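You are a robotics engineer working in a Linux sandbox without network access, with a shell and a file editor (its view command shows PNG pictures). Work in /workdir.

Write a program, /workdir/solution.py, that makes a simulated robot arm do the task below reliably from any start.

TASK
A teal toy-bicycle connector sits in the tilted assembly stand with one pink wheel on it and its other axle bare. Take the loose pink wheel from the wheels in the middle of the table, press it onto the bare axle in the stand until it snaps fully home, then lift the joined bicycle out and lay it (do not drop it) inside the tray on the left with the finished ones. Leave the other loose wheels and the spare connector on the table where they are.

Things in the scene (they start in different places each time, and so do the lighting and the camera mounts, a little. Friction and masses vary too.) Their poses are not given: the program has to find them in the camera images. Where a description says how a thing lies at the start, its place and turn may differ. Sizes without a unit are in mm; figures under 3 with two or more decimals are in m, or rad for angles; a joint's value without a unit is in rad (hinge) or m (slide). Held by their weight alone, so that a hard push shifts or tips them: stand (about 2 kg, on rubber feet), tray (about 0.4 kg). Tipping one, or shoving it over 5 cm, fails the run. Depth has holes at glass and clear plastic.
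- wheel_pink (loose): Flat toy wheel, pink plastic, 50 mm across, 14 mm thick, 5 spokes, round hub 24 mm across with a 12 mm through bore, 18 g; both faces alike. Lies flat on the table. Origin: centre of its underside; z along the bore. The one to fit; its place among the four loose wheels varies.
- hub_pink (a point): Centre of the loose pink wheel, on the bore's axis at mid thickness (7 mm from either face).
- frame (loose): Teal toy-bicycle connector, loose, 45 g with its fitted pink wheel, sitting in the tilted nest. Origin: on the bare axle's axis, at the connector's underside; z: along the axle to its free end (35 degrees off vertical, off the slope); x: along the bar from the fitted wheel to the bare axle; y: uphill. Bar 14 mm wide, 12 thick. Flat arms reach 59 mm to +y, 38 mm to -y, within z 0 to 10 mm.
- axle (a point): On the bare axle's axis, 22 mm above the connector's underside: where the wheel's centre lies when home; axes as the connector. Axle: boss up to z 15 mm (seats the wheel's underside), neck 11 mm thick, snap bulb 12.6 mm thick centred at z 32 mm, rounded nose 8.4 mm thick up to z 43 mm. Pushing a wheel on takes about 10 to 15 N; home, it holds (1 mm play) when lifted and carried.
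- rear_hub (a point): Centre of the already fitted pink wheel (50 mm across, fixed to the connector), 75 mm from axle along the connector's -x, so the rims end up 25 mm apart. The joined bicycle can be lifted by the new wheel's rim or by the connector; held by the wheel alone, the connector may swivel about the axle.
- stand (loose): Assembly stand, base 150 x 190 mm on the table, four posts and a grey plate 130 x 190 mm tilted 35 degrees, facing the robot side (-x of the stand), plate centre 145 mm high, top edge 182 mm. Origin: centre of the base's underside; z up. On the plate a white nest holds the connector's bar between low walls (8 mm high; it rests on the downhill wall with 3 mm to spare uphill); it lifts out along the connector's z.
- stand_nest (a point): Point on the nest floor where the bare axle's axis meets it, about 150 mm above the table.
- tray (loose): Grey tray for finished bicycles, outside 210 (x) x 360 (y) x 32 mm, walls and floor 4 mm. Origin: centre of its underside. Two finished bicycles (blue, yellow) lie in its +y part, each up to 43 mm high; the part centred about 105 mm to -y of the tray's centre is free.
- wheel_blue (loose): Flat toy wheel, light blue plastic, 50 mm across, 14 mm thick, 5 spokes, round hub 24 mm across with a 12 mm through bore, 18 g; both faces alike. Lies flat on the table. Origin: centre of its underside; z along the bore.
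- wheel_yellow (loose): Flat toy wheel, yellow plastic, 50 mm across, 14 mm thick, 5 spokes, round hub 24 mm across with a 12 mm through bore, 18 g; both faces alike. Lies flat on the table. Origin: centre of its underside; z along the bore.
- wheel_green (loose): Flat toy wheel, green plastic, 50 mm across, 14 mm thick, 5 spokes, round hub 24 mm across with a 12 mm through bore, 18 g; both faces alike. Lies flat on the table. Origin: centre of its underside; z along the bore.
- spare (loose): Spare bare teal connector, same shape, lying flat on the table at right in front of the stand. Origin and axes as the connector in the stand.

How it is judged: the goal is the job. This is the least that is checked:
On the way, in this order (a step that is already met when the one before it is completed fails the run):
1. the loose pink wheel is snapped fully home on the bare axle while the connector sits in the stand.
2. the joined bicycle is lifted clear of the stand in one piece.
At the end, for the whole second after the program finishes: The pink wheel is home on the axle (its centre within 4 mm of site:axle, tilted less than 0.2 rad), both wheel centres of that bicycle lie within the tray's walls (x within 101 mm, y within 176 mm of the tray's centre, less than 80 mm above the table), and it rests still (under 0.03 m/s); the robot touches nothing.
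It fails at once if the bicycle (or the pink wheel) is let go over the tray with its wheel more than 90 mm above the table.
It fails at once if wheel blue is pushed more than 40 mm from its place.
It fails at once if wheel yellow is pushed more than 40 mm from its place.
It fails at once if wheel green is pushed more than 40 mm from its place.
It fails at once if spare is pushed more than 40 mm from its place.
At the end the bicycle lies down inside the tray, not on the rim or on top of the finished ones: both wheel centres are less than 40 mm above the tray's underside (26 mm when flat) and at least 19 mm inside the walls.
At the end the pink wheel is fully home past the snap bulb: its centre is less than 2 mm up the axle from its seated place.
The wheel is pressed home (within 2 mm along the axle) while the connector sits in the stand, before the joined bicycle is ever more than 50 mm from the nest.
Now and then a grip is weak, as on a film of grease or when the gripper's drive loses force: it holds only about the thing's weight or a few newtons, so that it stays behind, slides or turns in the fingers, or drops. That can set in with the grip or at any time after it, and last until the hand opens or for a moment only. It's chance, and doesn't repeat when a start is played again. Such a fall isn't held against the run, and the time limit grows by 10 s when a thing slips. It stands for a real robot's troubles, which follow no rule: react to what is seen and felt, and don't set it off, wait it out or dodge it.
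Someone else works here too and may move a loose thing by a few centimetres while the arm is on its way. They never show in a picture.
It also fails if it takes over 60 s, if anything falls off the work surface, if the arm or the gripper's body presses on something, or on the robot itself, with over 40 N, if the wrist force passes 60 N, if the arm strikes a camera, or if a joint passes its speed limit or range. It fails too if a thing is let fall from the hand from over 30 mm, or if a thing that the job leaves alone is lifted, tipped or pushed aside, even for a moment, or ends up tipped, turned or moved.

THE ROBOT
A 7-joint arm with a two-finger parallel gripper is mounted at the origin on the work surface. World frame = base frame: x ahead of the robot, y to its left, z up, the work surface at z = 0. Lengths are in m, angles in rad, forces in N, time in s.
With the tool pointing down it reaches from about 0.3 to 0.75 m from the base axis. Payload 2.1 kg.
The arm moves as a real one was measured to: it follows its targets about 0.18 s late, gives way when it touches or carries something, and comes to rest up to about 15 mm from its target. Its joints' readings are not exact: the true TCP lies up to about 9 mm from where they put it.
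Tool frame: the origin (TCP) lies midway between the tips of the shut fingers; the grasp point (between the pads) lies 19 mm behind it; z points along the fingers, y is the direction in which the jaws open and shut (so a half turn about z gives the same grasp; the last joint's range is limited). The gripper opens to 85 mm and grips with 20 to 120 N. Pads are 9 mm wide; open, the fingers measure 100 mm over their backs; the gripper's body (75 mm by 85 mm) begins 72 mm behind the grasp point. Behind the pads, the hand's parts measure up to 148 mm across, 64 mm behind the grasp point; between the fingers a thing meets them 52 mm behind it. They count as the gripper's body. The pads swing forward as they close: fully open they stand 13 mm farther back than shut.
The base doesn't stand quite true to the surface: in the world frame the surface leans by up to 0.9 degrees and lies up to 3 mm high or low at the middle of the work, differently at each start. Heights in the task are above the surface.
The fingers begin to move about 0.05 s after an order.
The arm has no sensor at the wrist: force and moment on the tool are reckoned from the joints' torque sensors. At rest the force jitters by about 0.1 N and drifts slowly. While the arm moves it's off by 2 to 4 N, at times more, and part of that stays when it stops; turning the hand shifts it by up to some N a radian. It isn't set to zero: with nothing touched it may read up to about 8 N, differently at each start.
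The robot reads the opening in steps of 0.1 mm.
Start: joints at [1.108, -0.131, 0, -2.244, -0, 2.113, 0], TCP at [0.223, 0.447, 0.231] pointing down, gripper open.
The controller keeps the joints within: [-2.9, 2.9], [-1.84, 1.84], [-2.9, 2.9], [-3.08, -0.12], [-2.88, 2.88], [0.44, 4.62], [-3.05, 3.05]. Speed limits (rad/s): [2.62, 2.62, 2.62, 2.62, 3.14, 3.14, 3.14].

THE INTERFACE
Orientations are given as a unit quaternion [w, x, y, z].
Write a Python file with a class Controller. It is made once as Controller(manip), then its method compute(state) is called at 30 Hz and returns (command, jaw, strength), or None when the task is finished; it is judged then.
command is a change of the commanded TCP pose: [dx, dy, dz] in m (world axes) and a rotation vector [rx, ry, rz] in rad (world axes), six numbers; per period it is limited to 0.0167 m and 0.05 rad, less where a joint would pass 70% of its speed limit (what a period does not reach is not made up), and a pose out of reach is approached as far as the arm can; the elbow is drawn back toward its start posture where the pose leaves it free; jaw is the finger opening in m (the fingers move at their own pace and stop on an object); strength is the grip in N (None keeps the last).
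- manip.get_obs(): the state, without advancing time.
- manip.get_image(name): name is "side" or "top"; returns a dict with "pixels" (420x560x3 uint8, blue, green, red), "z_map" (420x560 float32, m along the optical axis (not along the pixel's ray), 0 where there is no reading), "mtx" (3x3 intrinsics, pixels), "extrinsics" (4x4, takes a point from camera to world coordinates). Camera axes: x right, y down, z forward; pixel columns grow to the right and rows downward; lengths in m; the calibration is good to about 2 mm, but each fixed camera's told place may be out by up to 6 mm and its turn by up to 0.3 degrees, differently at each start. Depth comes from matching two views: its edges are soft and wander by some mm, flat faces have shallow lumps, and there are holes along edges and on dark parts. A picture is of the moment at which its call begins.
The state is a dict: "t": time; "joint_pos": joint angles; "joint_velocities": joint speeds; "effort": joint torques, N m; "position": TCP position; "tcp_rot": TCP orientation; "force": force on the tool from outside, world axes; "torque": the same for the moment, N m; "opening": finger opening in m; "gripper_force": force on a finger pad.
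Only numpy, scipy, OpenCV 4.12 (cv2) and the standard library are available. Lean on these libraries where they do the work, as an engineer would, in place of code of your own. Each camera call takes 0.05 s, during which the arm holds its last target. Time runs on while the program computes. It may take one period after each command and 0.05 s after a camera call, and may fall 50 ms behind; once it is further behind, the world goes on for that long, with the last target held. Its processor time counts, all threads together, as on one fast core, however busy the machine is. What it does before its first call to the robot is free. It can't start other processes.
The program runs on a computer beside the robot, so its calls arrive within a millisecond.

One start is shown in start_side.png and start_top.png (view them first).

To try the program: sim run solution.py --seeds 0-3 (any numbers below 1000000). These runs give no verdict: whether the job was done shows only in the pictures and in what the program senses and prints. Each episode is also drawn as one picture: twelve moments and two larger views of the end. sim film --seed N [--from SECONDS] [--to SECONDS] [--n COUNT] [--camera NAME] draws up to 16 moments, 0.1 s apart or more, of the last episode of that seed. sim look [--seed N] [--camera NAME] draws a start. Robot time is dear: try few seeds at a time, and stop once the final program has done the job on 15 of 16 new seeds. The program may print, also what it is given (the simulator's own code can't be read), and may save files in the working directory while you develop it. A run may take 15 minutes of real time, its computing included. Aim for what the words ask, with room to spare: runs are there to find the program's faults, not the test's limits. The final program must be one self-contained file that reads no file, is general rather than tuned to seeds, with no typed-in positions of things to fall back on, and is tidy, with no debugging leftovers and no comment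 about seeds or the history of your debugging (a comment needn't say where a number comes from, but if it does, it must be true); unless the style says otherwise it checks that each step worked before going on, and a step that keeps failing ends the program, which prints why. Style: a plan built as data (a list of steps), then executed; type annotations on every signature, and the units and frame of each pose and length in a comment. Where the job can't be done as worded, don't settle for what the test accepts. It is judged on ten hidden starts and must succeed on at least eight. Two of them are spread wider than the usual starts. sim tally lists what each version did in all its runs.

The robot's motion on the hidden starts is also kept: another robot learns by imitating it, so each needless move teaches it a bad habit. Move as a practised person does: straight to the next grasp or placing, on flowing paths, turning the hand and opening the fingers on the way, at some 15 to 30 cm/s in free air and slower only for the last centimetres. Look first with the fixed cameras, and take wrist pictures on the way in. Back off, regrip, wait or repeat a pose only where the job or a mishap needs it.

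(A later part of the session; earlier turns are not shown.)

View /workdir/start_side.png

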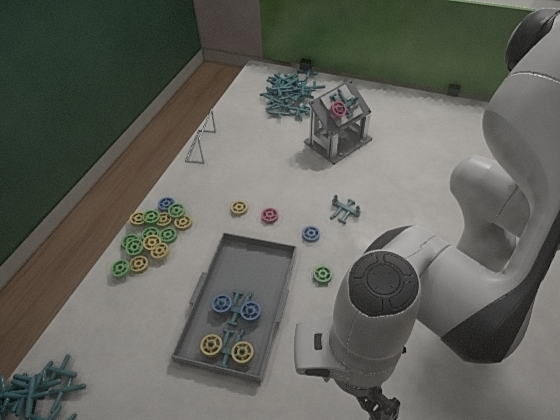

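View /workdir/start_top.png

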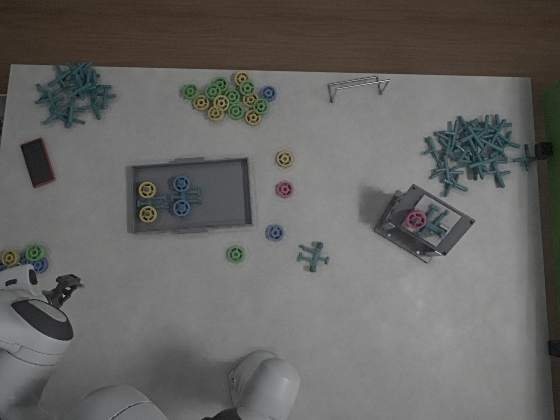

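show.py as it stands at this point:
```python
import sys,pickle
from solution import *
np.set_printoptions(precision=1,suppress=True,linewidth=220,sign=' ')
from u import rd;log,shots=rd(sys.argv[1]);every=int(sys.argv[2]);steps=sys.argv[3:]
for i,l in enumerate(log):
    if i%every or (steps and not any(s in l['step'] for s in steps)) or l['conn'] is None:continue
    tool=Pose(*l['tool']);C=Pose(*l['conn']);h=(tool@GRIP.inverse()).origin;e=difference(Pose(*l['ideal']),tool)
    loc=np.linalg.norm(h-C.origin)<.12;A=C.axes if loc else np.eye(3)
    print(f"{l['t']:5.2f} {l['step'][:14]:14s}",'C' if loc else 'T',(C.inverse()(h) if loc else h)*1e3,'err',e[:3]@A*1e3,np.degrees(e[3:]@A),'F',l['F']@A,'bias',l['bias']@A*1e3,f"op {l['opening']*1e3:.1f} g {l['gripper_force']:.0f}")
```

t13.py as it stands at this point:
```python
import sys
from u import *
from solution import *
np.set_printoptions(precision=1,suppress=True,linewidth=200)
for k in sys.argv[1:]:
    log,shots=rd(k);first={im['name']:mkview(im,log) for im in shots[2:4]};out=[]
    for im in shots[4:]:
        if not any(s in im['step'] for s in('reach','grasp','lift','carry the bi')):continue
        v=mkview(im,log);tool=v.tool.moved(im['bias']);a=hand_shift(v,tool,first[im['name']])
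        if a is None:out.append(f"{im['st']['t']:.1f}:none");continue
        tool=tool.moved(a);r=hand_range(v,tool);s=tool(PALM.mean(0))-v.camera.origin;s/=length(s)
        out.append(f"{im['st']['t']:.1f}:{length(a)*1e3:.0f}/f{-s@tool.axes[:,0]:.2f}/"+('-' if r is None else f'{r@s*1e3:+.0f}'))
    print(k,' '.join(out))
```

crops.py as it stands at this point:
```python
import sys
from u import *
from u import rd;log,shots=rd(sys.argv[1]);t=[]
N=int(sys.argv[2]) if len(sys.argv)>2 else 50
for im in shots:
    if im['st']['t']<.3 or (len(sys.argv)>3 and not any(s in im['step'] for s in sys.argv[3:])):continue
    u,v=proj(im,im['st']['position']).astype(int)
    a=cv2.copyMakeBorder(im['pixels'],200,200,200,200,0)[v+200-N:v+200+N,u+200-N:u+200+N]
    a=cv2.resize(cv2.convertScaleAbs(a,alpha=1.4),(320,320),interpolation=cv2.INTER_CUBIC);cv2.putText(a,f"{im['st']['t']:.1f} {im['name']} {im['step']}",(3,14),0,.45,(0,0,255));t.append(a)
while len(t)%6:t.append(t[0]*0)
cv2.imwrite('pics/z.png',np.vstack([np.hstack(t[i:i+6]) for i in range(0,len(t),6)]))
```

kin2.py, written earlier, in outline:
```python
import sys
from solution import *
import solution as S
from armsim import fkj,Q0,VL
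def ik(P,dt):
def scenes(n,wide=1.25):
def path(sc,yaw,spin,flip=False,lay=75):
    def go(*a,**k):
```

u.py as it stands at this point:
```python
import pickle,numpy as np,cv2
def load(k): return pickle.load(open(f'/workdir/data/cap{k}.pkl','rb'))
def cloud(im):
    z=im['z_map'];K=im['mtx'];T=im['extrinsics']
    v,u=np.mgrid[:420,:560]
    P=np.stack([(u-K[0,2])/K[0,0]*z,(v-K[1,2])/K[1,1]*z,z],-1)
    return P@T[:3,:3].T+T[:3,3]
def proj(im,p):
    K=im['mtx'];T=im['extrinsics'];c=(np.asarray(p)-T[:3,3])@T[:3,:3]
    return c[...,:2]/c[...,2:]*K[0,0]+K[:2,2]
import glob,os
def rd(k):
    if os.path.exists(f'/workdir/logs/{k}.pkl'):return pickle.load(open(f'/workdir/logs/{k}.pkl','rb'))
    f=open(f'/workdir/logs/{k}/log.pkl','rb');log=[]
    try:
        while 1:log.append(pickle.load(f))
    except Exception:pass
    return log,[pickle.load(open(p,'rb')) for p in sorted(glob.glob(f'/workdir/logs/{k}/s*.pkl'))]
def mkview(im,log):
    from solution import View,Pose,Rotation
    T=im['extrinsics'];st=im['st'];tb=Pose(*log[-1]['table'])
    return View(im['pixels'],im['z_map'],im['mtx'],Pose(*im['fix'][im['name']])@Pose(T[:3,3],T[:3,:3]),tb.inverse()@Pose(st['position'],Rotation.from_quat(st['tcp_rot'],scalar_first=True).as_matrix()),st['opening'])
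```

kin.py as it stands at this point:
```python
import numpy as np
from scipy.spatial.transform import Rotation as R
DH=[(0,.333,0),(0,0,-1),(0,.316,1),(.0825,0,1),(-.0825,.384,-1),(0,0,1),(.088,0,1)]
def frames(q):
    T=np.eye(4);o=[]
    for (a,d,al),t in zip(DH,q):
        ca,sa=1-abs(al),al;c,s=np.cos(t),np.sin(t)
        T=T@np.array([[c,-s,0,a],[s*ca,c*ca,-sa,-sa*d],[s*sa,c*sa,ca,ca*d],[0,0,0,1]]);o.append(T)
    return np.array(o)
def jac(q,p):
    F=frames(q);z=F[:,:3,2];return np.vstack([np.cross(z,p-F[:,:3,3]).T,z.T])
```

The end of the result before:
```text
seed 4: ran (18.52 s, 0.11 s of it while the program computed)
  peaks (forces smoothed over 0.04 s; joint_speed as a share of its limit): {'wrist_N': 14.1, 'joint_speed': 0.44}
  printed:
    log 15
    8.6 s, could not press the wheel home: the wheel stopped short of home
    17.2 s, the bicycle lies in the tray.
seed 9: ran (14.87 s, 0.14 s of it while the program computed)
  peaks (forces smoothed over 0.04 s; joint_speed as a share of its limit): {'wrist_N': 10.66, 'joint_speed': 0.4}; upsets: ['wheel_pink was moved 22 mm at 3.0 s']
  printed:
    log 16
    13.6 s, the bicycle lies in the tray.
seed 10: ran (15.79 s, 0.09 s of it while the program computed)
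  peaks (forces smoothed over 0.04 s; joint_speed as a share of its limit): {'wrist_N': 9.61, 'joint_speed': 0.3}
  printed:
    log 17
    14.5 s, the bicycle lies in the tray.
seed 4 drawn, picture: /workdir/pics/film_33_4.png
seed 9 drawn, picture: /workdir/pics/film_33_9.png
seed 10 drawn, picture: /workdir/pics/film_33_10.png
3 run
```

```bash
cd /workdir && export OPENBLAS_NUM_THREADS=1 && python3 show.py 15 3 | awk '$1>2.4 && $1<13' | cut -c1-175; python3 t13.py 15 16 17; python3 crops.py 15 50
```

View /workdir/pics/z.png

View /workdir/pics/film_33_9.png

```text
 2.41 reach for the  T [ 532.4  161.9  188.2] err [-2.8 -0.1  1.2] [-0.1 -0.1  0.3] F [-1.4  2.3  0.8] bias [ 0.  0.  0.] op 70.0 g 0
 2.51 reach for the  T [ 548.   147.7  180.2] err [-2.7 -0.   1.1] [-0.1 -0.   0.3] F [-1.2  3.7 -0.7] bias [ 0.  0.  0.] op 70.0 g 0
 2.61 reach for the  T [ 563.4  133.6  171.2] err [-2.5 -0.1  1.3] [-0.1 -0.   0.1] F [-0.7  3.   1.5] bias [ 0.  0.  0.] op 70.0 g 0
 2.71 reach for the  T [ 578.   119.5  161.1] err [-2.5 -0.6  1.6] [-0.2  0.1 -0.1] F [-1.7  3.1  0.8] bias [ 0.  0.  0.] op 70.0 g 0
 2.86 reach for the  T [ 597.3  103.9  140.8] err [-3.5  0.4  2.2] [-0.3  0.2 -0.3] F [ 0.6  1.1 -0.3] bias [-0.9  3.6 -2.5] op 70.0 g 0
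 2.96 reach for the  T [ 607.6   93.5  128.4] err [-4.5  1.4  2. ] [-0.3  0.4 -0.3] F [-0.3  2.4  0.3] bias [-0.9  3.6 -2.5] op 70.0 g 0
 3.06 reach for the  T [ 620.7   83.2  114.8] err [-2.9  1.1  4.9] [-0.3  0.3 -0.9] F [-0.1  1.   1.1] bias [-0.7  4.6 -2.5] op 70.0 g 0
 3.21 reach for the  T [ 633.7   68.2   86.5] err [-1.8 -2.3  2.2] [-0.3  0.9 -1.4] F [ 1.4  1.1  0.3] bias [-0.7  4.6 -2.5] op 70.0 g 0
 3.31 reach for the  T [ 639.5   63.6   67.9] err [-0.6 -2.4 -0.3] [-0.3  0.9 -1.3] F [ 1.6  1.8  1.9] bias [-0.7  4.6 -2.5] op 70.0 g 0
 3.46 grasp the whee T [ 644.2   61.3   42.1] err [ 0.5 -1.3 -5.3] [-0.3  1.  -1.1] F [ 2.8  1.3 -0.1] bias [-0.6  4.6 -3.2] op 70.0 g 0
 3.56 grasp the whee T [ 645.2   61.    32.1] err [ 2.  -1.2 -6.2] [-0.3  0.9 -0.8] F [ 2.8  1.7  0.4] bias [-0.6  4.6 -3.2] op 70.0 g 0
 3.71 grasp the whee T [ 644.5   63.4   26. ] err [ 3.9  0.3 -1.9] [-0.   0.4 -0.5] F [ 1.6  2.2  0.5] bias [-0.9  5.3 -2.7] op 70.0 g 0
 3.81 grasp the whee T [ 643.2   63.6   23.4] err [ 3.2  0.6  0.9] [ 0.1  0.3 -0.4] F [ 1.3  2.5  1.1] bias [-0.9  5.3 -2.7] op 70.0 g 0
 3.91 grasp the whee T [ 642.1   63.5   19.2] err [ 2.4  0.5  1.9] [ 0.1  0.1 -0.4] F [ 1.2  3.1  0.1] bias [-0.9  5.3 -2.7] op 70.0 g 0
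 4.01 grasp the whee T [ 641.4   63.6   13.5] err [ 1.8  0.7  0.1] [ 0.2  0.  -0.4] F [ 0.8  2.2  0. ] bias [-0.9  5.3 -2.7] op 70.0 g 0
 4.11 grasp the whee T [ 640.8   63.5    8.9] err [ 1.2  0.5 -1.6] [ 0.2  0.1 -0.4] F [ 0.4  1.9  0.5] bias [-0.9  5.3 -2.7] op 70.0 g 0
 4.21 grasp the whee T [ 640.8   63.6    7.3] err [ 1.2  0.6 -1.2] [ 0.1  0.  -0.2] F [ 0.6  1.8  0.6] bias [-0.9  5.3 -2.7] op 64.0 g 0
 4.31 grasp the whee T [ 641.1   63.6    7.2] err [ 1.5  0.7 -0.4] [ 0.2 -0.1 -0.1] F [-2.4 -1.4 16.9] bias [-0.9  5.3 -2.7] op 49.4 g 24
 4.41 carry the whee T [ 641.8   63.     9. ] err [ 2.2  0.1  1.8] [ 0.2 -0.3  0.1] F [ 0.6  1.4  1.1] bias [-0.9  5.3 -2.7] op 45.9 g 82
 4.51 carry the whee T [ 641.1   62.8    8.1] err [ 1.5 -0.1  0.6] [ 0.1 -0.2  0. ] F [ 0.4  1.   2.8] bias [-0.9  5.3 -2.7] op 45.9 g 83
 4.61 carry the whee T [ 640.8   63.1    8.1] err [ 1.3  0.2 -2.2] [ 0.1 -0.1  0.1] F [ 0.6  1.9  0.1] bias [-0.9  5.3 -2.7] op 49.9 g 6
 4.71 carry the whee T [ 640.7   62.9   11.4] err [ 1.3  0.3 -6.4] [-0.  -0.   0.1] F [ 0.5  2.  -1.6] bias [-0.9  5.3 -2.7] op 49.5 g 6
 4.81 carry the whee T [ 641.6   62.5   22.7] err [ 2.8  1.2 -7.9] [ 0.  -0.1  0.1] F [ 0.8  1.  -1.3] bias [-0.9  5.3 -2.7] op 49.3 g 9
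 4.91 carry the whee T [ 642.2   60.2   41.8] err [ 4.8  1.9 -7.1] [ 0.1  0.   0.3] F [ 2.2  2.7 -2. ] bias [-0.9  5.3 -2.7] op 49.3 g 10
 5.01 carry the whee T [ 643.1   53.9   66.5] err [ 8.6  1.6 -5. ] [ 0.2  0.1  0.4] F [ 1.5  2.6 -2.5] bias [-0.9  5.3 -2.7] op 49.3 g 10
 5.11 carry the whee T [ 642.    44.3   94.2] err [12.   1.4 -1.5] [ 0.5  0.2  0.5] F [ 0.4  3.1 -1.9] bias [-0.9  5.3 -2.7] op 49.3 g 10
 5.21 carry the whee T [ 638.5   30.6  120.9] err [ 14.4   0.2   1.7] [ 0.3  0.1  0.7] F [ 2.3  2.3  0.8] bias [-0.9  5.3 -2.7] op 49.3 g 10
 5.31 carry the whee T [ 630.9   16.1  145.2] err [ 14.1   1.    4.2] [ 0.6  0.   0.5] F [ 1.3  1.9  0.5] bias [-0.9  5.3 -2.7] op 49.3 g 10
 5.41 carry the whee T [620.4  -0.9 165.8] err [ 11.8   1.7   5.1] [ 0.7  0.1  0.3] F [ 0.6  3.5  0.5] bias [-0.9  5.3 -2.7] op 49.3 g 10
 5.51 carry the whee T [608.7 -20.3 183. ] err [ 8.9  2.   4.9] [ 0.7  0.1  0.2] F [ 0.5  1.5  0.7] bias [-0.9  5.3 -2.7] op 49.3 g 10
 5.61 carry the whee T [596.6 -41.6 197.3] err [ 6.1  2.   4.1] [ 0.7  0.1  0.1] F [-0.4  3.  -0.7] bias [-0.9  5.3 -2.7] op 49.3 g 10
 5.71 carry the whee T [584.4 -64.8 209.3] err [ 3.5  1.3  3.1] [ 0.6  0.1  0. ] F [ 0.7  2.7  1. ] bias [-0.9  5.3 -2.7] op 49.3 g 10
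 5.81 carry the whee T [572.4 -89.3 219.4] err [ 1.2  0.4  2.5] [ 0.5  0.1 -0.1] F [-0.1  2.6  0.2] bias [-0.9  5.3 -2.7] op 49.3 g 10
 5.91 carry the whee T [ 560.7 -114.3  227.5] err [-0.9 -0.1  2.1] [ 0.5  0.1 -0.2] F [-1.5  3.   1. ] bias [-0.9  5.3 -2.7] op 49.3 g 10
 6.01 carry the whee T [ 548.8 -139.4  233. ] err [-3.8 -0.7  1.5] [ 0.3 -0.1 -0.5] F [-0.3  2.4 -1.1] bias [-0.9  5.3 -2.7] op 49.3 g 10
 6.11 carry the whee T [ 537.4 -162.4  235.2] err [-7.5 -0.4 -0. ] [ 0.2 -0.  -0.6] F [-0.7  1.8 -0.7] bias [-0.9  5.3 -2.7] op 49.3 g 10
 6.21 carry the whee T [ 529.3 -183.5  235.8] err [-9.4 -0.2 -0.7] [-0.1  0.1 -0.6] F [ 0.9  1.4  0.4] bias [-0.9  5.3 -2.7] op 49.3 g 10
 6.31 carry the whee T [ 523.3 -200.6  234.4] err [-11.1   1.4  -1.1] [-0.1  0.2 -0.5] F [-1.1  0.8  1.6] bias [-0.9  5.3 -2.7] op 49.3 g 10
 6.41 carry the whee C [-14.4 -14.2 111. ] err [ 4.9 -8.5  6.4] [-0.1 -0.2 -0.2] F [ 0.7  0.2  1.7] bias [-3.7 -4.7 -0. ] op 49.3 g 10
 6.51 carry the whee C [ -4.3  -9.2 103.9] err [ 5.2 -6.4  7. ] [-0.  -0.  -0.2] F [ 0.1 -0.3  1.6] bias [-3.7 -4.7 -0. ] op 49.3 g 10
 6.61 line the wheel C [ 0.9 -6.2 94.8] err [ 4.8 -5.1  5.6] [-0.   0.  -0.1] F [-0.1 -0.1  2.2] bias [-3.7 -4.7 -0. ] op 49.3 g 10
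 6.81 line the wheel C [ 5.8 -3.1 80.8] err [ 4.8 -3.4  0.5] [-0.2 -0.2  0.2] F [-1.4  0.2  0.4] bias [ 0.4 -3.6  2.4] op 49.3 g 10
 6.91 line the wheel C [ 2.9 -2.1 76.5] err [ 2.7 -2.2  0.4] [-0.1 -0.1  0.1] F [-1.   1.   0.3] bias [ 0.4 -3.6  2.4] op 49.3 g 10
 7.01 line the wheel C [-1.5 -2.  72.7] err [-1.4 -2.   0.8] [ 0.   0.1  0.1] F [-1.   0.2  0.7] bias [ 0.4 -3.6  2.4] op 49.3 g 10
 7.21 line the wheel C [-0.6 -1.7 63.3] err [ 0.1 -1.3 -0.9] [-0.  -0.2  0. ] F [-1.6  0.5  0.3] bias [-0.5 -4.2  1.5] op 49.3 g 10
 7.31 line the wheel C [ 0.3 -1.1 60.8] err [ 0.8 -0.9 -1. ] [ 0.  -0.2  0. ] F [-1.9  0.8  0.6] bias [-0.5 -4.2  1.5] op 49.3 g 10
 7.41 press the whee C [-0.4 -0.6 59. ] err [ 0.  -0.5  0.2] [ 0.  -0.   0.1] F [-2.2  0.2  0.7] bias [-0.5 -4.2  1.5] op 49.3 g 10
 7.51 press the whee C [-0.5 -0.1 56.4] err [-0.2  0.   0.7] [ 0.1 -0.   0. ] F [-1.8 -0.7  0.6] bias [-0.5 -4.2  1.5] op 49.3 g 10
 7.61 press the whee C [-0.4 -0.5 53.2] err [-0.1 -0.4  0.8] [ 0.  -0.1  0.1] F [-1.9 -1.1  0.2] bias [-0.5 -4.2  1.5] op 49.3 g 10
 7.71 press the whee C [-0.4 -0.5 49.8] err [-0.1 -0.4  0.9] [ 0.  -0.   0.1] F [-1.6 -1.  -0.1] bias [-0.5 -4.2  1.5] op 49.3 g 10
 7.81 press the whee C [-0.5 -0.4 46.3] err [-0.2 -0.3  0.8] [ 0.  -0.   0.1] F [-2.4 -1.1 -0.6] bias [-0.5 -4.2  1.5] op 49.3 g 10
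 7.91 press the whee C [-0.7 -0.1 43.2] err [-0.4  0.1  1.2] [ 0.  0.  0.] F [-2.3 -2.   3.3] bias [-0.5 -4.2  1.5] op 45.1 g 82
 8.01 press the whee C [-0.9 -0.1 41.3] err [-0.6  0.1  2.8] [ 0.1  0.1  0. ] F [-3.  -2.3  3.3] bias [-0.5 -4.2  1.5] op 45.1 g 82
 8.11 press the whee C [-1.1 -0.1 39.4] err [-0.7  0.3  4.4] [ 0.1  0.1  0. ] F [-2.2 -2.6  4.2] bias [-0.5 -4.2  1.5] op 45.1 g 82
 8.21 press the whee C [-1.3 -0.1 37.1] err [-0.8  0.5  5.6] [ 0.1  0.1 -0. ] F [-3.2 -2.3  3.6] bias [-0.5 -4.2  1.5] op 45.1 g 82
 8.31 press the whee C [-1.5 -0.1 34.3] err [-0.9  0.8  6.3] [ 0.1  0.1 -0. ] F [-2.7 -2.4  5.8] bias [-0.5 -4.2  1.5] op 45.1 g 83
 8.41 press the whee C [-1.6 -0.1 31.4] err [-0.9  1.1  6.9] [ 0.1  0.1 -0. ] F [-3.  -2.3  4.4] bias [-0.5 -4.2  1.5] op 45.1 g 82
 8.51 press the whee C [-1.4 -0.4 27.3] err [-0.5  1.1  6.2] [ 0.1  0.  -0. ] F [-3.5 -1.4  0.8] bias [-0.5 -4.2  1.5] op 45.1 g 82
 8.61 press the whee C [-2.1  0.7 26. ] err [-0.   0.4  0.1] [ 0.2  0.1 -0.1] F [-0.6 -4.3 13.3] bias [-0.5 -4.2  1.5] op 45.1 g 84
 8.81 press the whee C [-3.   1.2 26.7] err [-0.1  0.5  0.7] [ 0.2  0.1  0.3] F [-1.1 -1.5  3.8] bias [-1.4 -4.3  1.5] op 45.1 g 83
 8.91 press the whee C [-3.   1.2 26.7] err [-0.1  0.5  0.7] [ 0.1  0.1  0.2] F [-1.1 -1.   4.2] bias [-1.4 -4.3  1.5] op 45.1 g 83
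 9.01 let go         C [-3.   1.2 26.7] err [-0.1  0.5  0.7] [ 0.1  0.1  0.1] F [-0.9 -1.3  4.2] bias [-1.4 -4.3  1.5] op 45.1 g 83
 9.11 let go         C [-3.2  1.1 26.6] err [-0.2  0.4  0.6] [ 0.1  0.1  0.1] F [-1.8 -0.5 -0.3] bias [-1.4 -4.3  1.5] op 51.1 g 0
 9.21 let go         C [-3.8  1.  26.6] err [-0.9  0.3  0.7] [ 0.1  0.1  0. ] F [-1.9 -0.7  0.5] bias [-1.4 -4.3  1.5] op 66.0 g 0
 9.31 let go         C [-4.1  1.  26.6] err [-1.2  0.3  0.5] [ 0.1  0.1  0.1] F [-1.7 -0.6  0.3] bias [-1.4 -4.3  1.5] op 70.0 g 0
 9.41 let go         C [-3.8  1.  26.5] err [-0.9  0.3 -1.3] [ 0.1  0.1  0. ] F [-1.9 -1.   0.4] bias [-1.4 -4.3  1.5] op 70.0 g 0
 9.51 let go         C [-2.9  1.7 27.6] err [ 0.1  1.  -6. ] [-0.1 -0.1  0. ] F [-1.6 -0.6 -0.3] bias [-1.4 -4.3  1.5] op 70.0 g 0
 9.61 let go         C [-2.6  3.5 34.2] err [ 0.3  2.7 -9.4] [-0.2 -0.2  0.1] F [-1.   0.2 -1.3] bias [-1.4 -4.3  1.5] op 70.0 g 0
 9.71 let go         C [-3.4  5.4 47.5] err [-0.5  4.7 -8.7] [-0.1 -0.2  0.1] F [-1.2 -0.1 -1.1] bias [-1.4 -4.3  1.5] op 70.0 g 0
 9.81 let go         C [-4.   6.9 63.7] err [-1.1  6.2 -5. ] [ 0.1 -0.1  0. ] F [-1.2  1.  -0.7] bias [-1.4 -4.3  1.5] op 70.0 g 0
 9.91 let go         C [-3.6  6.9 78.7] err [-0.7  6.2 -0.9] [ 0.3 -0.  -0.1] F [-1.2 -0.5  1.2] bias [-1.4 -4.3  1.5] op 70.0 g 0
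10.01 let go         C [-3.   5.2 89.7] err [-0.2  4.6  1.9] [ 0.4 -0.  -0.1] F [-1.2 -1.   0.6] bias [-1.4 -4.3  1.5] op 70.0 g 0
10.21 reach for the  C [-3.5  2.4 96.8] err [ 0.  -0.1  3.5] [ 0.2 -0.  -0.1] F [-1.7 -1.1  1.5] bias [-2.  -2.6  0.1] op 70.0 g 0
10.36 reach for the  C [-2.6  0.6 95. ] err [-0.6 -4.5  8.6] [-0.1 -0.1 -0.2] F [-1.1 -1.9  2.4] bias [-2.  -2.6  0.1] op 70.0 g 0
10.46 reach for the  C [-2.3  2.2 87.6] err [-1.3 -3.1 12.4] [-0.1  0.1 -0.3] F [-0.6 -0.6  4.2] bias [-2.  -2.6  0.1] op 70.0 g 0
10.61 grasp the whee C [  0.6   0.7  62.4] err [ 0.5 -2.6  4.4] [-0.3  0.  -0.3] F [-1.5 -1.6  2. ] bias [-1.5 -1.9 -0.8] op 70.0 g 0
10.71 grasp the whee C [ 1.1 -3.7 48.4] err [ 1.  -5.2 -2.8] [-0.7 -0.1 -0. ] F [-1.2 -2.1  0.1] bias [-1.5 -1.9 -0.8] op 70.0 g 0
10.86 grasp the whee C [ 1.6 -2.3 36.8] err [ 0.6 -2.8 -3.5] [-0.4 -0.1  0. ] F [-0.8 -1.9  1.3] bias [-0.2 -1.7 -3.3] op 70.0 g 0
10.96 grasp the whee C [ 1.2 -0.3 35.1] err [ 0.5 -0.3 -1.4] [-0.2 -0.   0.1] F [-1.6 -1.8  1.9] bias [-0.2 -1.7 -3.3] op 70.0 g 0
11.06 grasp the whee C [  0.    0.2  33.1] err [-0.3  0.3  0.9] [ 0.   0.1 -0. ] F [-1.6 -1.6  2.1] bias [-0.2 -1.7 -3.3] op 70.0 g 0
11.16 grasp the whee C [-0.  -0.5 29.1] err [-0.3 -0.3  0.6] [-0.   0.1  0. ] F [-1.7 -1.7  2.2] bias [-0.2 -1.7 -3.3] op 70.0 g 0
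11.26 grasp the whee C [ 0.6 -0.7 25.1] err [ 0.4 -0.5 -0.7] [-0.1  0.   0. ] F [-1.4 -2.   2.5] bias [-0.2 -1.7 -3.3] op 70.0 g 0
11.36 grasp the whee C [ 0.6 -0.4 22.4] err [ 0.4 -0.2 -1.3] [-0.  0.  0.] F [-1.2 -1.8  2.8] bias [-0.2 -1.7 -3.3] op 68.5 g 0
11.46 grasp the whee C [ 0.4 -0.3 21.3] err [ 0.1 -0.2 -1.4] [-0.1  0.   0.1] F [-1.6 -1.   3.1] bias [-0.2 -1.7 -3.3] op 54.1 g 1
11.56 grasp the whee C [  0.4   3.7  22.7] err [ 0.2  3.9  0.3] [ 0.3  0.  -0.1] F [-1.4 -2.9  2.4] bias [-0.2 -1.7 -3.3] op 45.2 g 81
11.76 press the whee C [-2.7  1.1 22.2] err [-1.6  1.9  0.4] [ 0.2  0.1 -0.1] F [-1.3 -2.1  5.6] bias [-2.9 -3.  -3.6] op 45.1 g 82
11.86 press the whee C [-2.5  1.1 22.1] err [-2.1  1.6  1.2] [ 0.2  0.1 -0.1] F [-2.7 -2.1  5.7] bias [-2.9 -3.  -3.6] op 45.1 g 82
11.96 press the whee C [-2.5  1.2 22.1] err [-2.6  1.5  2.9] [ 0.2  0.1 -0.1] F [-2.4 -2.5  5.6] bias [-2.9 -3.  -3.6] op 45.1 g 82
12.06 press the whee C [-2.5  1.2 22.1] err [-2.7  1.4  4.7] [ 0.2  0.1 -0.1] F [-2.1 -2.9  6.6] bias [-2.9 -3.  -3.6] op 45.1 g 82
12.16 press the whee C [-2.5  1.2 22.1] err [-2.8  1.4  6.4] [ 0.2  0.1 -0.1] F [-2.  -3.2  7.9] bias [-2.9 -3.  -3.6] op 45.1 g 82
12.26 press the whee C [-2.6  1.2 22. ] err [-2.8  1.4  8.2] [ 0.2  0.1 -0.1] F [-1.8 -3.7  9.3] bias [-2.9 -3.  -3.6] op 45.1 g 82
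12.36 press the whee C [-2.6  1.2 22. ] err [-2.8  1.4  9.9] [ 0.2  0.1 -0.1] F [-1.5 -3.9 10.7] bias [-2.9 -3.  -3.6] op 45.1 g 82
12.46 press the whee C [-2.6  1.3 21.9] err [-2.8  1.6 11.6] [ 0.2  0.1 -0.2] F [-1.3 -3.9 11.6] bias [-2.9 -3.  -3.6] op 45.1 g 83
12.56 press the whee C [-2.7  1.5 21.9] err [-2.9  1.9 13.3] [ 0.2  0.2 -0.2] F [-0.9 -4.7 13.5] bias [-2.9 -3.  -3.6] op 45.1 g 83
12.66 lift the bicyc C [-3.9  2.  23.6] err [ 0.  0.  0.] [ 0.2  0.2 -0.2] F [-0.7 -4.8 14.4] bias [-4.2 -2.6 -1.8] op 45.1 g 83
12.86 lift the bicyc C [-3.9  2.  23.9] err [-0.  -0.  -2.1] [ 0.2  0.   0.8] F [-1.2 -1.5  4.8] bias [-4.2 -2.6 -1.8] op 45.1 g 82
12.96 lift the bicyc C [-4.1  3.2 26.6] err [ 0.   1.4 -8.9] [-0.3 -0.1  0.1] F [-1.3 -1.9 -0.4] bias [-4.2 -2.6 -1.8] op 45.1 g 82
15 2.8:6/f-0.88/-1 3.1:1/f-0.83/-1 3.3:1/f-0.81/+1 3.6:0/f-0.81/-2 10.2:3/f-0.85/+2 10.5:1/f-0.85/+2 10.8:0/f-0.84/+6 14.3:3/f-0.89/-0 15.4:4/f-0.78/-1
16 3.1:8/f-0.87/-3 3.4:2/f-0.82/-3 3.7:2/f-0.83/-0 4.0:0/f-0.84/-1 10.6:1/f-0.93/+2 11.7:4/f-0.82/+2
17 2.5:4/f-0.90/-4 2.8:1/f-0.90/-4 3.1:1/f-0.88/-3 3.4:1/f-0.87/-5 11.2:none 12.5:5/f-0.72/-7
```

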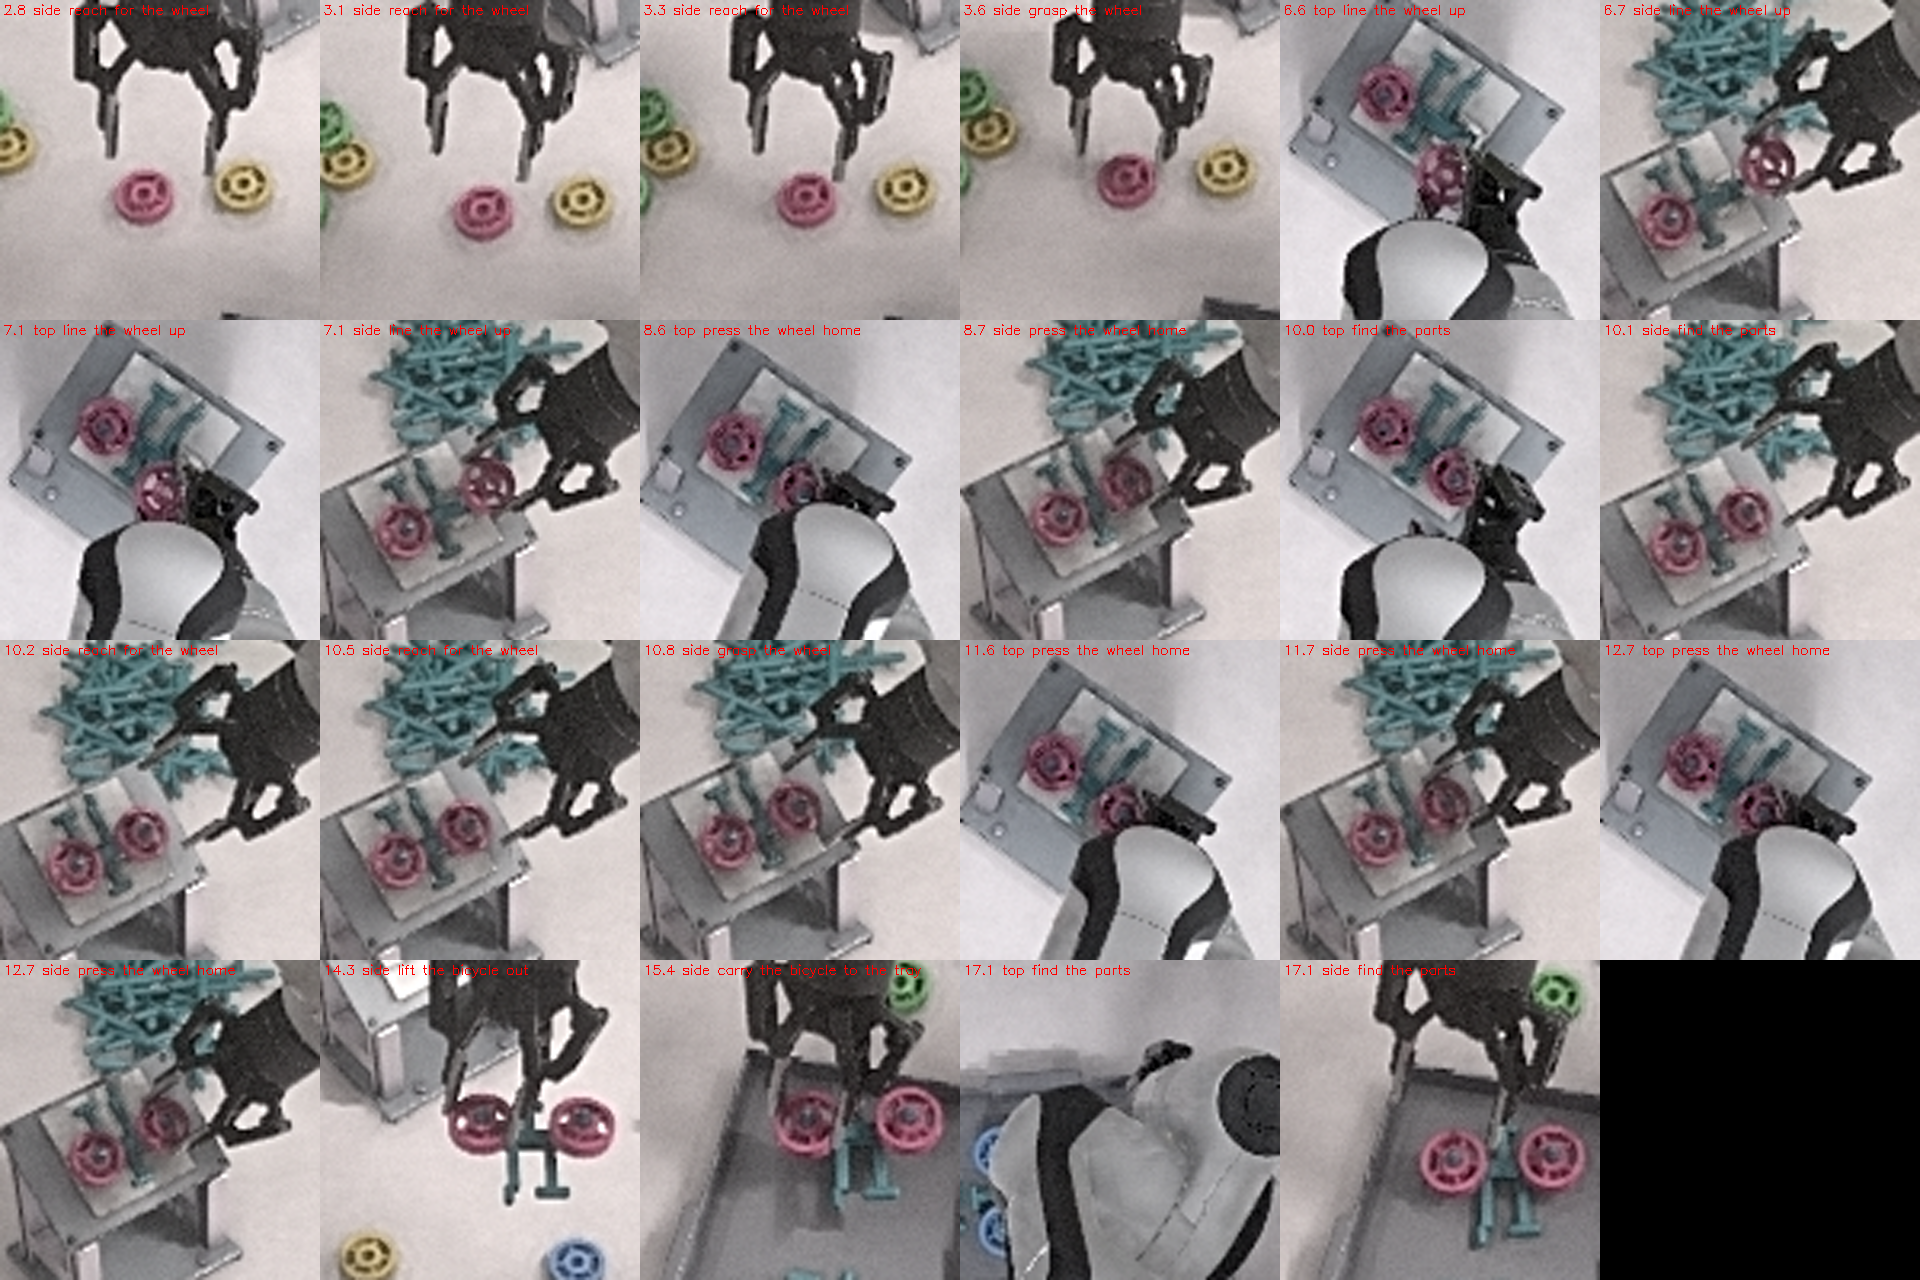

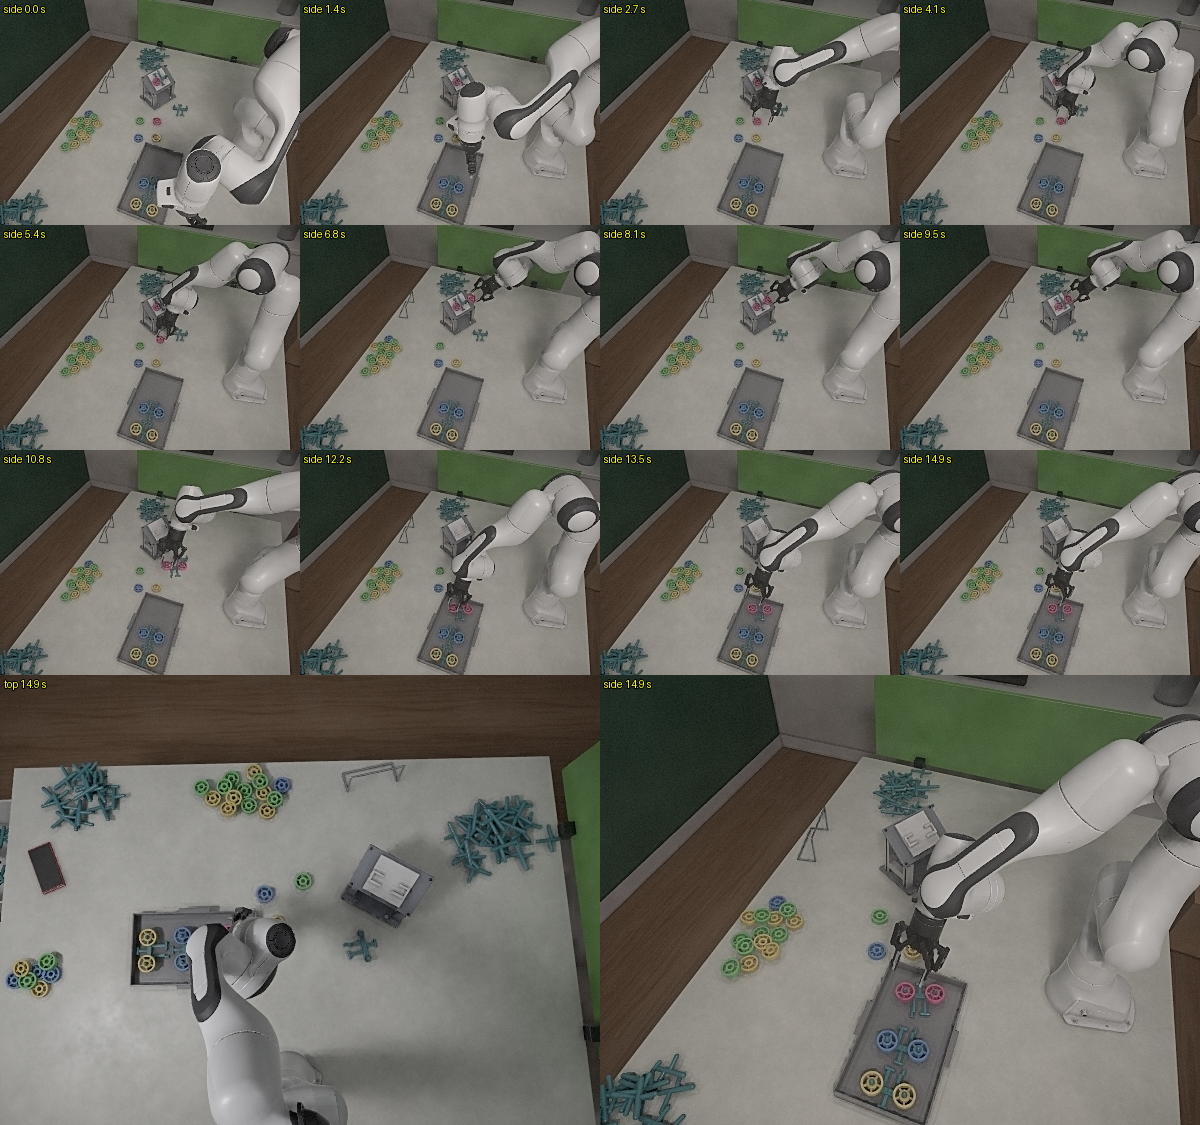

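```bash
cd /workdir && export OPENBLAS_NUM_THREADS=1 && cat > k5.py <<'E'
from kin2 import *
import kin2
from u import load,rd,mkview
from kin import frames
# forearm end in the frame of link 5
P=[]
for k in (15,16,17,5,12,10):
    log,shots=rd(k)
    for im in shots[4:]:
        v=mkview(im,log);ok=cv2.morphologyEx(v.depth,cv2.MORPH_GRADIENT,np.ones((3,3)))<.012;ok[::2]=0
        F=frames(im['st']['joint_pos']);F5=F[4] if len(F)==7 else F[5];p=Pose(*log[-1]['table'])(v.points(ok)-im['bias']);p=Pose(F5[:3,3],F5[:3,:3]).inverse()(p)
        P.append(p[(abs(p[:,0])<.07)&(p[:,1]>.02)&(p[:,1]<.14)&(p[:,2]>-.3)&(p[:,2]<.07)])
P=np.vstack(P);_,i,c=np.unique((P/.008).round(),axis=0,return_index=True,return_counts=True);P=P[i[c>8]];print(len(P),np.percentile(P,[1,99],axis=0))
def margin(q,cam,w):
    F=frames(q);F5=F[4] if len(F)==7 else F[5];p=Pose(F5[:3,3],F5[:3,:3])(P)-cam;d=w-cam;L=length(d);d/=L;al=p@d
    return (np.linalg.norm(p-np.outer(al,d),axis=1)/al*L).min()*1e3
log,shots=rd(15)
for im in shots:
    if im['name']=='top' and 6<im['st']['t']<9:v=mkview(im,log);print(im['st']['t'],margin(im['st']['joint_pos'],v.camera.origin,(v.tool.moved(im['bias'])@GRIP.inverse()).origin))
cam=np.array([.31,-.06,1.25])
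for lean in(28,33,37):
    A=turn((np.pi-np.radians(lean))*Y);kin2.GRIP=G=Pose(1.5*MM*Z+8*MM*A[:,2],A)
    for spin in(160,170,180,190):
        Q=report((lean,spin),80,spin,n=40)
        print('      margin at 70',np.percentile([margin(q[m[1]+4],cam,sc[1](.07*Z)) for sc,(q,m) in zip(scenes(40),Q)],[0,10,20,30,50]).round(),'home',np.percentile([margin(q[m[2]],cam,sc[1](.022*Z)) for sc,(q,m) in zip(scenes(40),Q)],[0,10,20,30,50]).round())
E
python3 k5.py
```

```text
1773 [[-0.07  0.02 -0.3 ]
 [ 0.05  0.13  0.05]]
6.6417 28.981130271315426
7.075 10.268797029377405
8.6417 6.410327589692369
(28, 160) bad [ 0  4  0  2  2  4  0] q7 margin [ 0.66  1.37  1.52] q4 -0.01 speed [ 0.52  1.18  3.61] travel 19.3 T 11.9
      margin at 70 [  4.  44.  57.  82.  99.] home [  7.  38.  54.  67.  87.]
(28, 170) bad [ 0  0  0  2  0  0  0] q7 margin [ 0.5   1.35  1.5 ] q4 0.01 speed [ 0.44  1.16  2.98] travel 18.5 T 11.9
      margin at 70 [  1.  22.  42.  59.  85.] home [  2.  16.  38.  54.  76.]
(28, 180) bad [ 0  0  0  0  0  0  0] q7 margin [ 0.5   1.37  1.5 ] q4 0.04 speed [ 0.4   0.7   1.24] travel 17.8 T 11.9
      margin at 70 [  8.  24.  29.  33.  67.] home [  2.   3.  15.  24.  55.]
(28, 190) bad [ 0  0  0  0  0  0  0] q7 margin [ 1.16  1.37  1.49] q4 0.08 speed [ 0.37  0.54  2.91] travel 17.2 T 11.9
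      margin at 70 [  7.  15.  18.  39.  53.] home [  1.   4.   7.  11.  34.]
(33, 160) bad [ 0  0  0  0  2  0  0] q7 margin [ 1.49  1.57  1.67] q4 0.04 speed [ 0.46  1.06  2.61] travel 18.6 T 11.9
      margin at 70 [  32.   57.   70.   87.  108.] home [  29.   51.   63.   79.  100.]
(33, 170) bad [ 0  0  0  0  1  0  0] q7 margin [ 1.49  1.57  1.67] q4 0.07 speed [ 0.39  0.88  2.83] travel 18.0 T 11.9
      margin at 70 [  18.   42.   61.   76.  104.] home [ 16.  43.  52.  73.  92.]
(33, 180) bad [ 0  0  0  0  0  0  0] q7 margin [ 1.5   1.57  1.67] q4 0.06 speed [ 0.37  0.57  3.58] travel 17.3 T 11.9
      margin at 70 [ 10.  22.  43.  59.  90.] home [  5.  16.  38.  56.  84.]
(33, 190) bad [ 0  0  0  0  0  0  0] q7 margin [ 1.5   1.57  1.67] q4 0.1 speed [ 0.36  0.48  1.31] travel 16.8 T 11.9
      margin at 70 [  6.  22.  33.  42.  69.] home [  1.   5.  17.  35.  55.]
(37, 160) bad [ 0  0  0  0  1  0  0] q7 margin [ 1.65  1.71  1.78] q4 0.05 speed [ 0.41  0.85  1.73] travel 18.1 T 11.9
      margin at 70 [  55.   71.   83.  107.  125.] home [  53.   64.   83.   99.  118.]
(37, 170) bad [ 0  0  0  0  0  0  0] q7 margin [ 1.65  1.71  1.78] q4 0.08 speed [ 0.38  0.68  1.75] travel 17.5 T 11.9
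      margin at 70 [  39.   67.   78.  101.  118.] home [  36.   52.   70.   92.  109.]
(37, 180) bad [ 0  0  0  0  0  0  0] q7 margin [ 1.66  1.7   1.78] q4 0.09 speed [ 0.37  0.49  1.39] travel 17.0 T 11.9
      margin at 70 [  33.   43.   65.   85.  107.] home [  30.   40.   63.   83.  100.]
(37, 190) bad [ 0  0  0  0  0  0  0] q7 margin [ 1.66  1.71  1.78] q4 0.11 speed [ 0.36  0.44  0.89] travel 16.5 T 11.9
      margin at 70 [ 15.  26.  47.  64.  88.] home [  3.  15.  43.  61.  74.]
```

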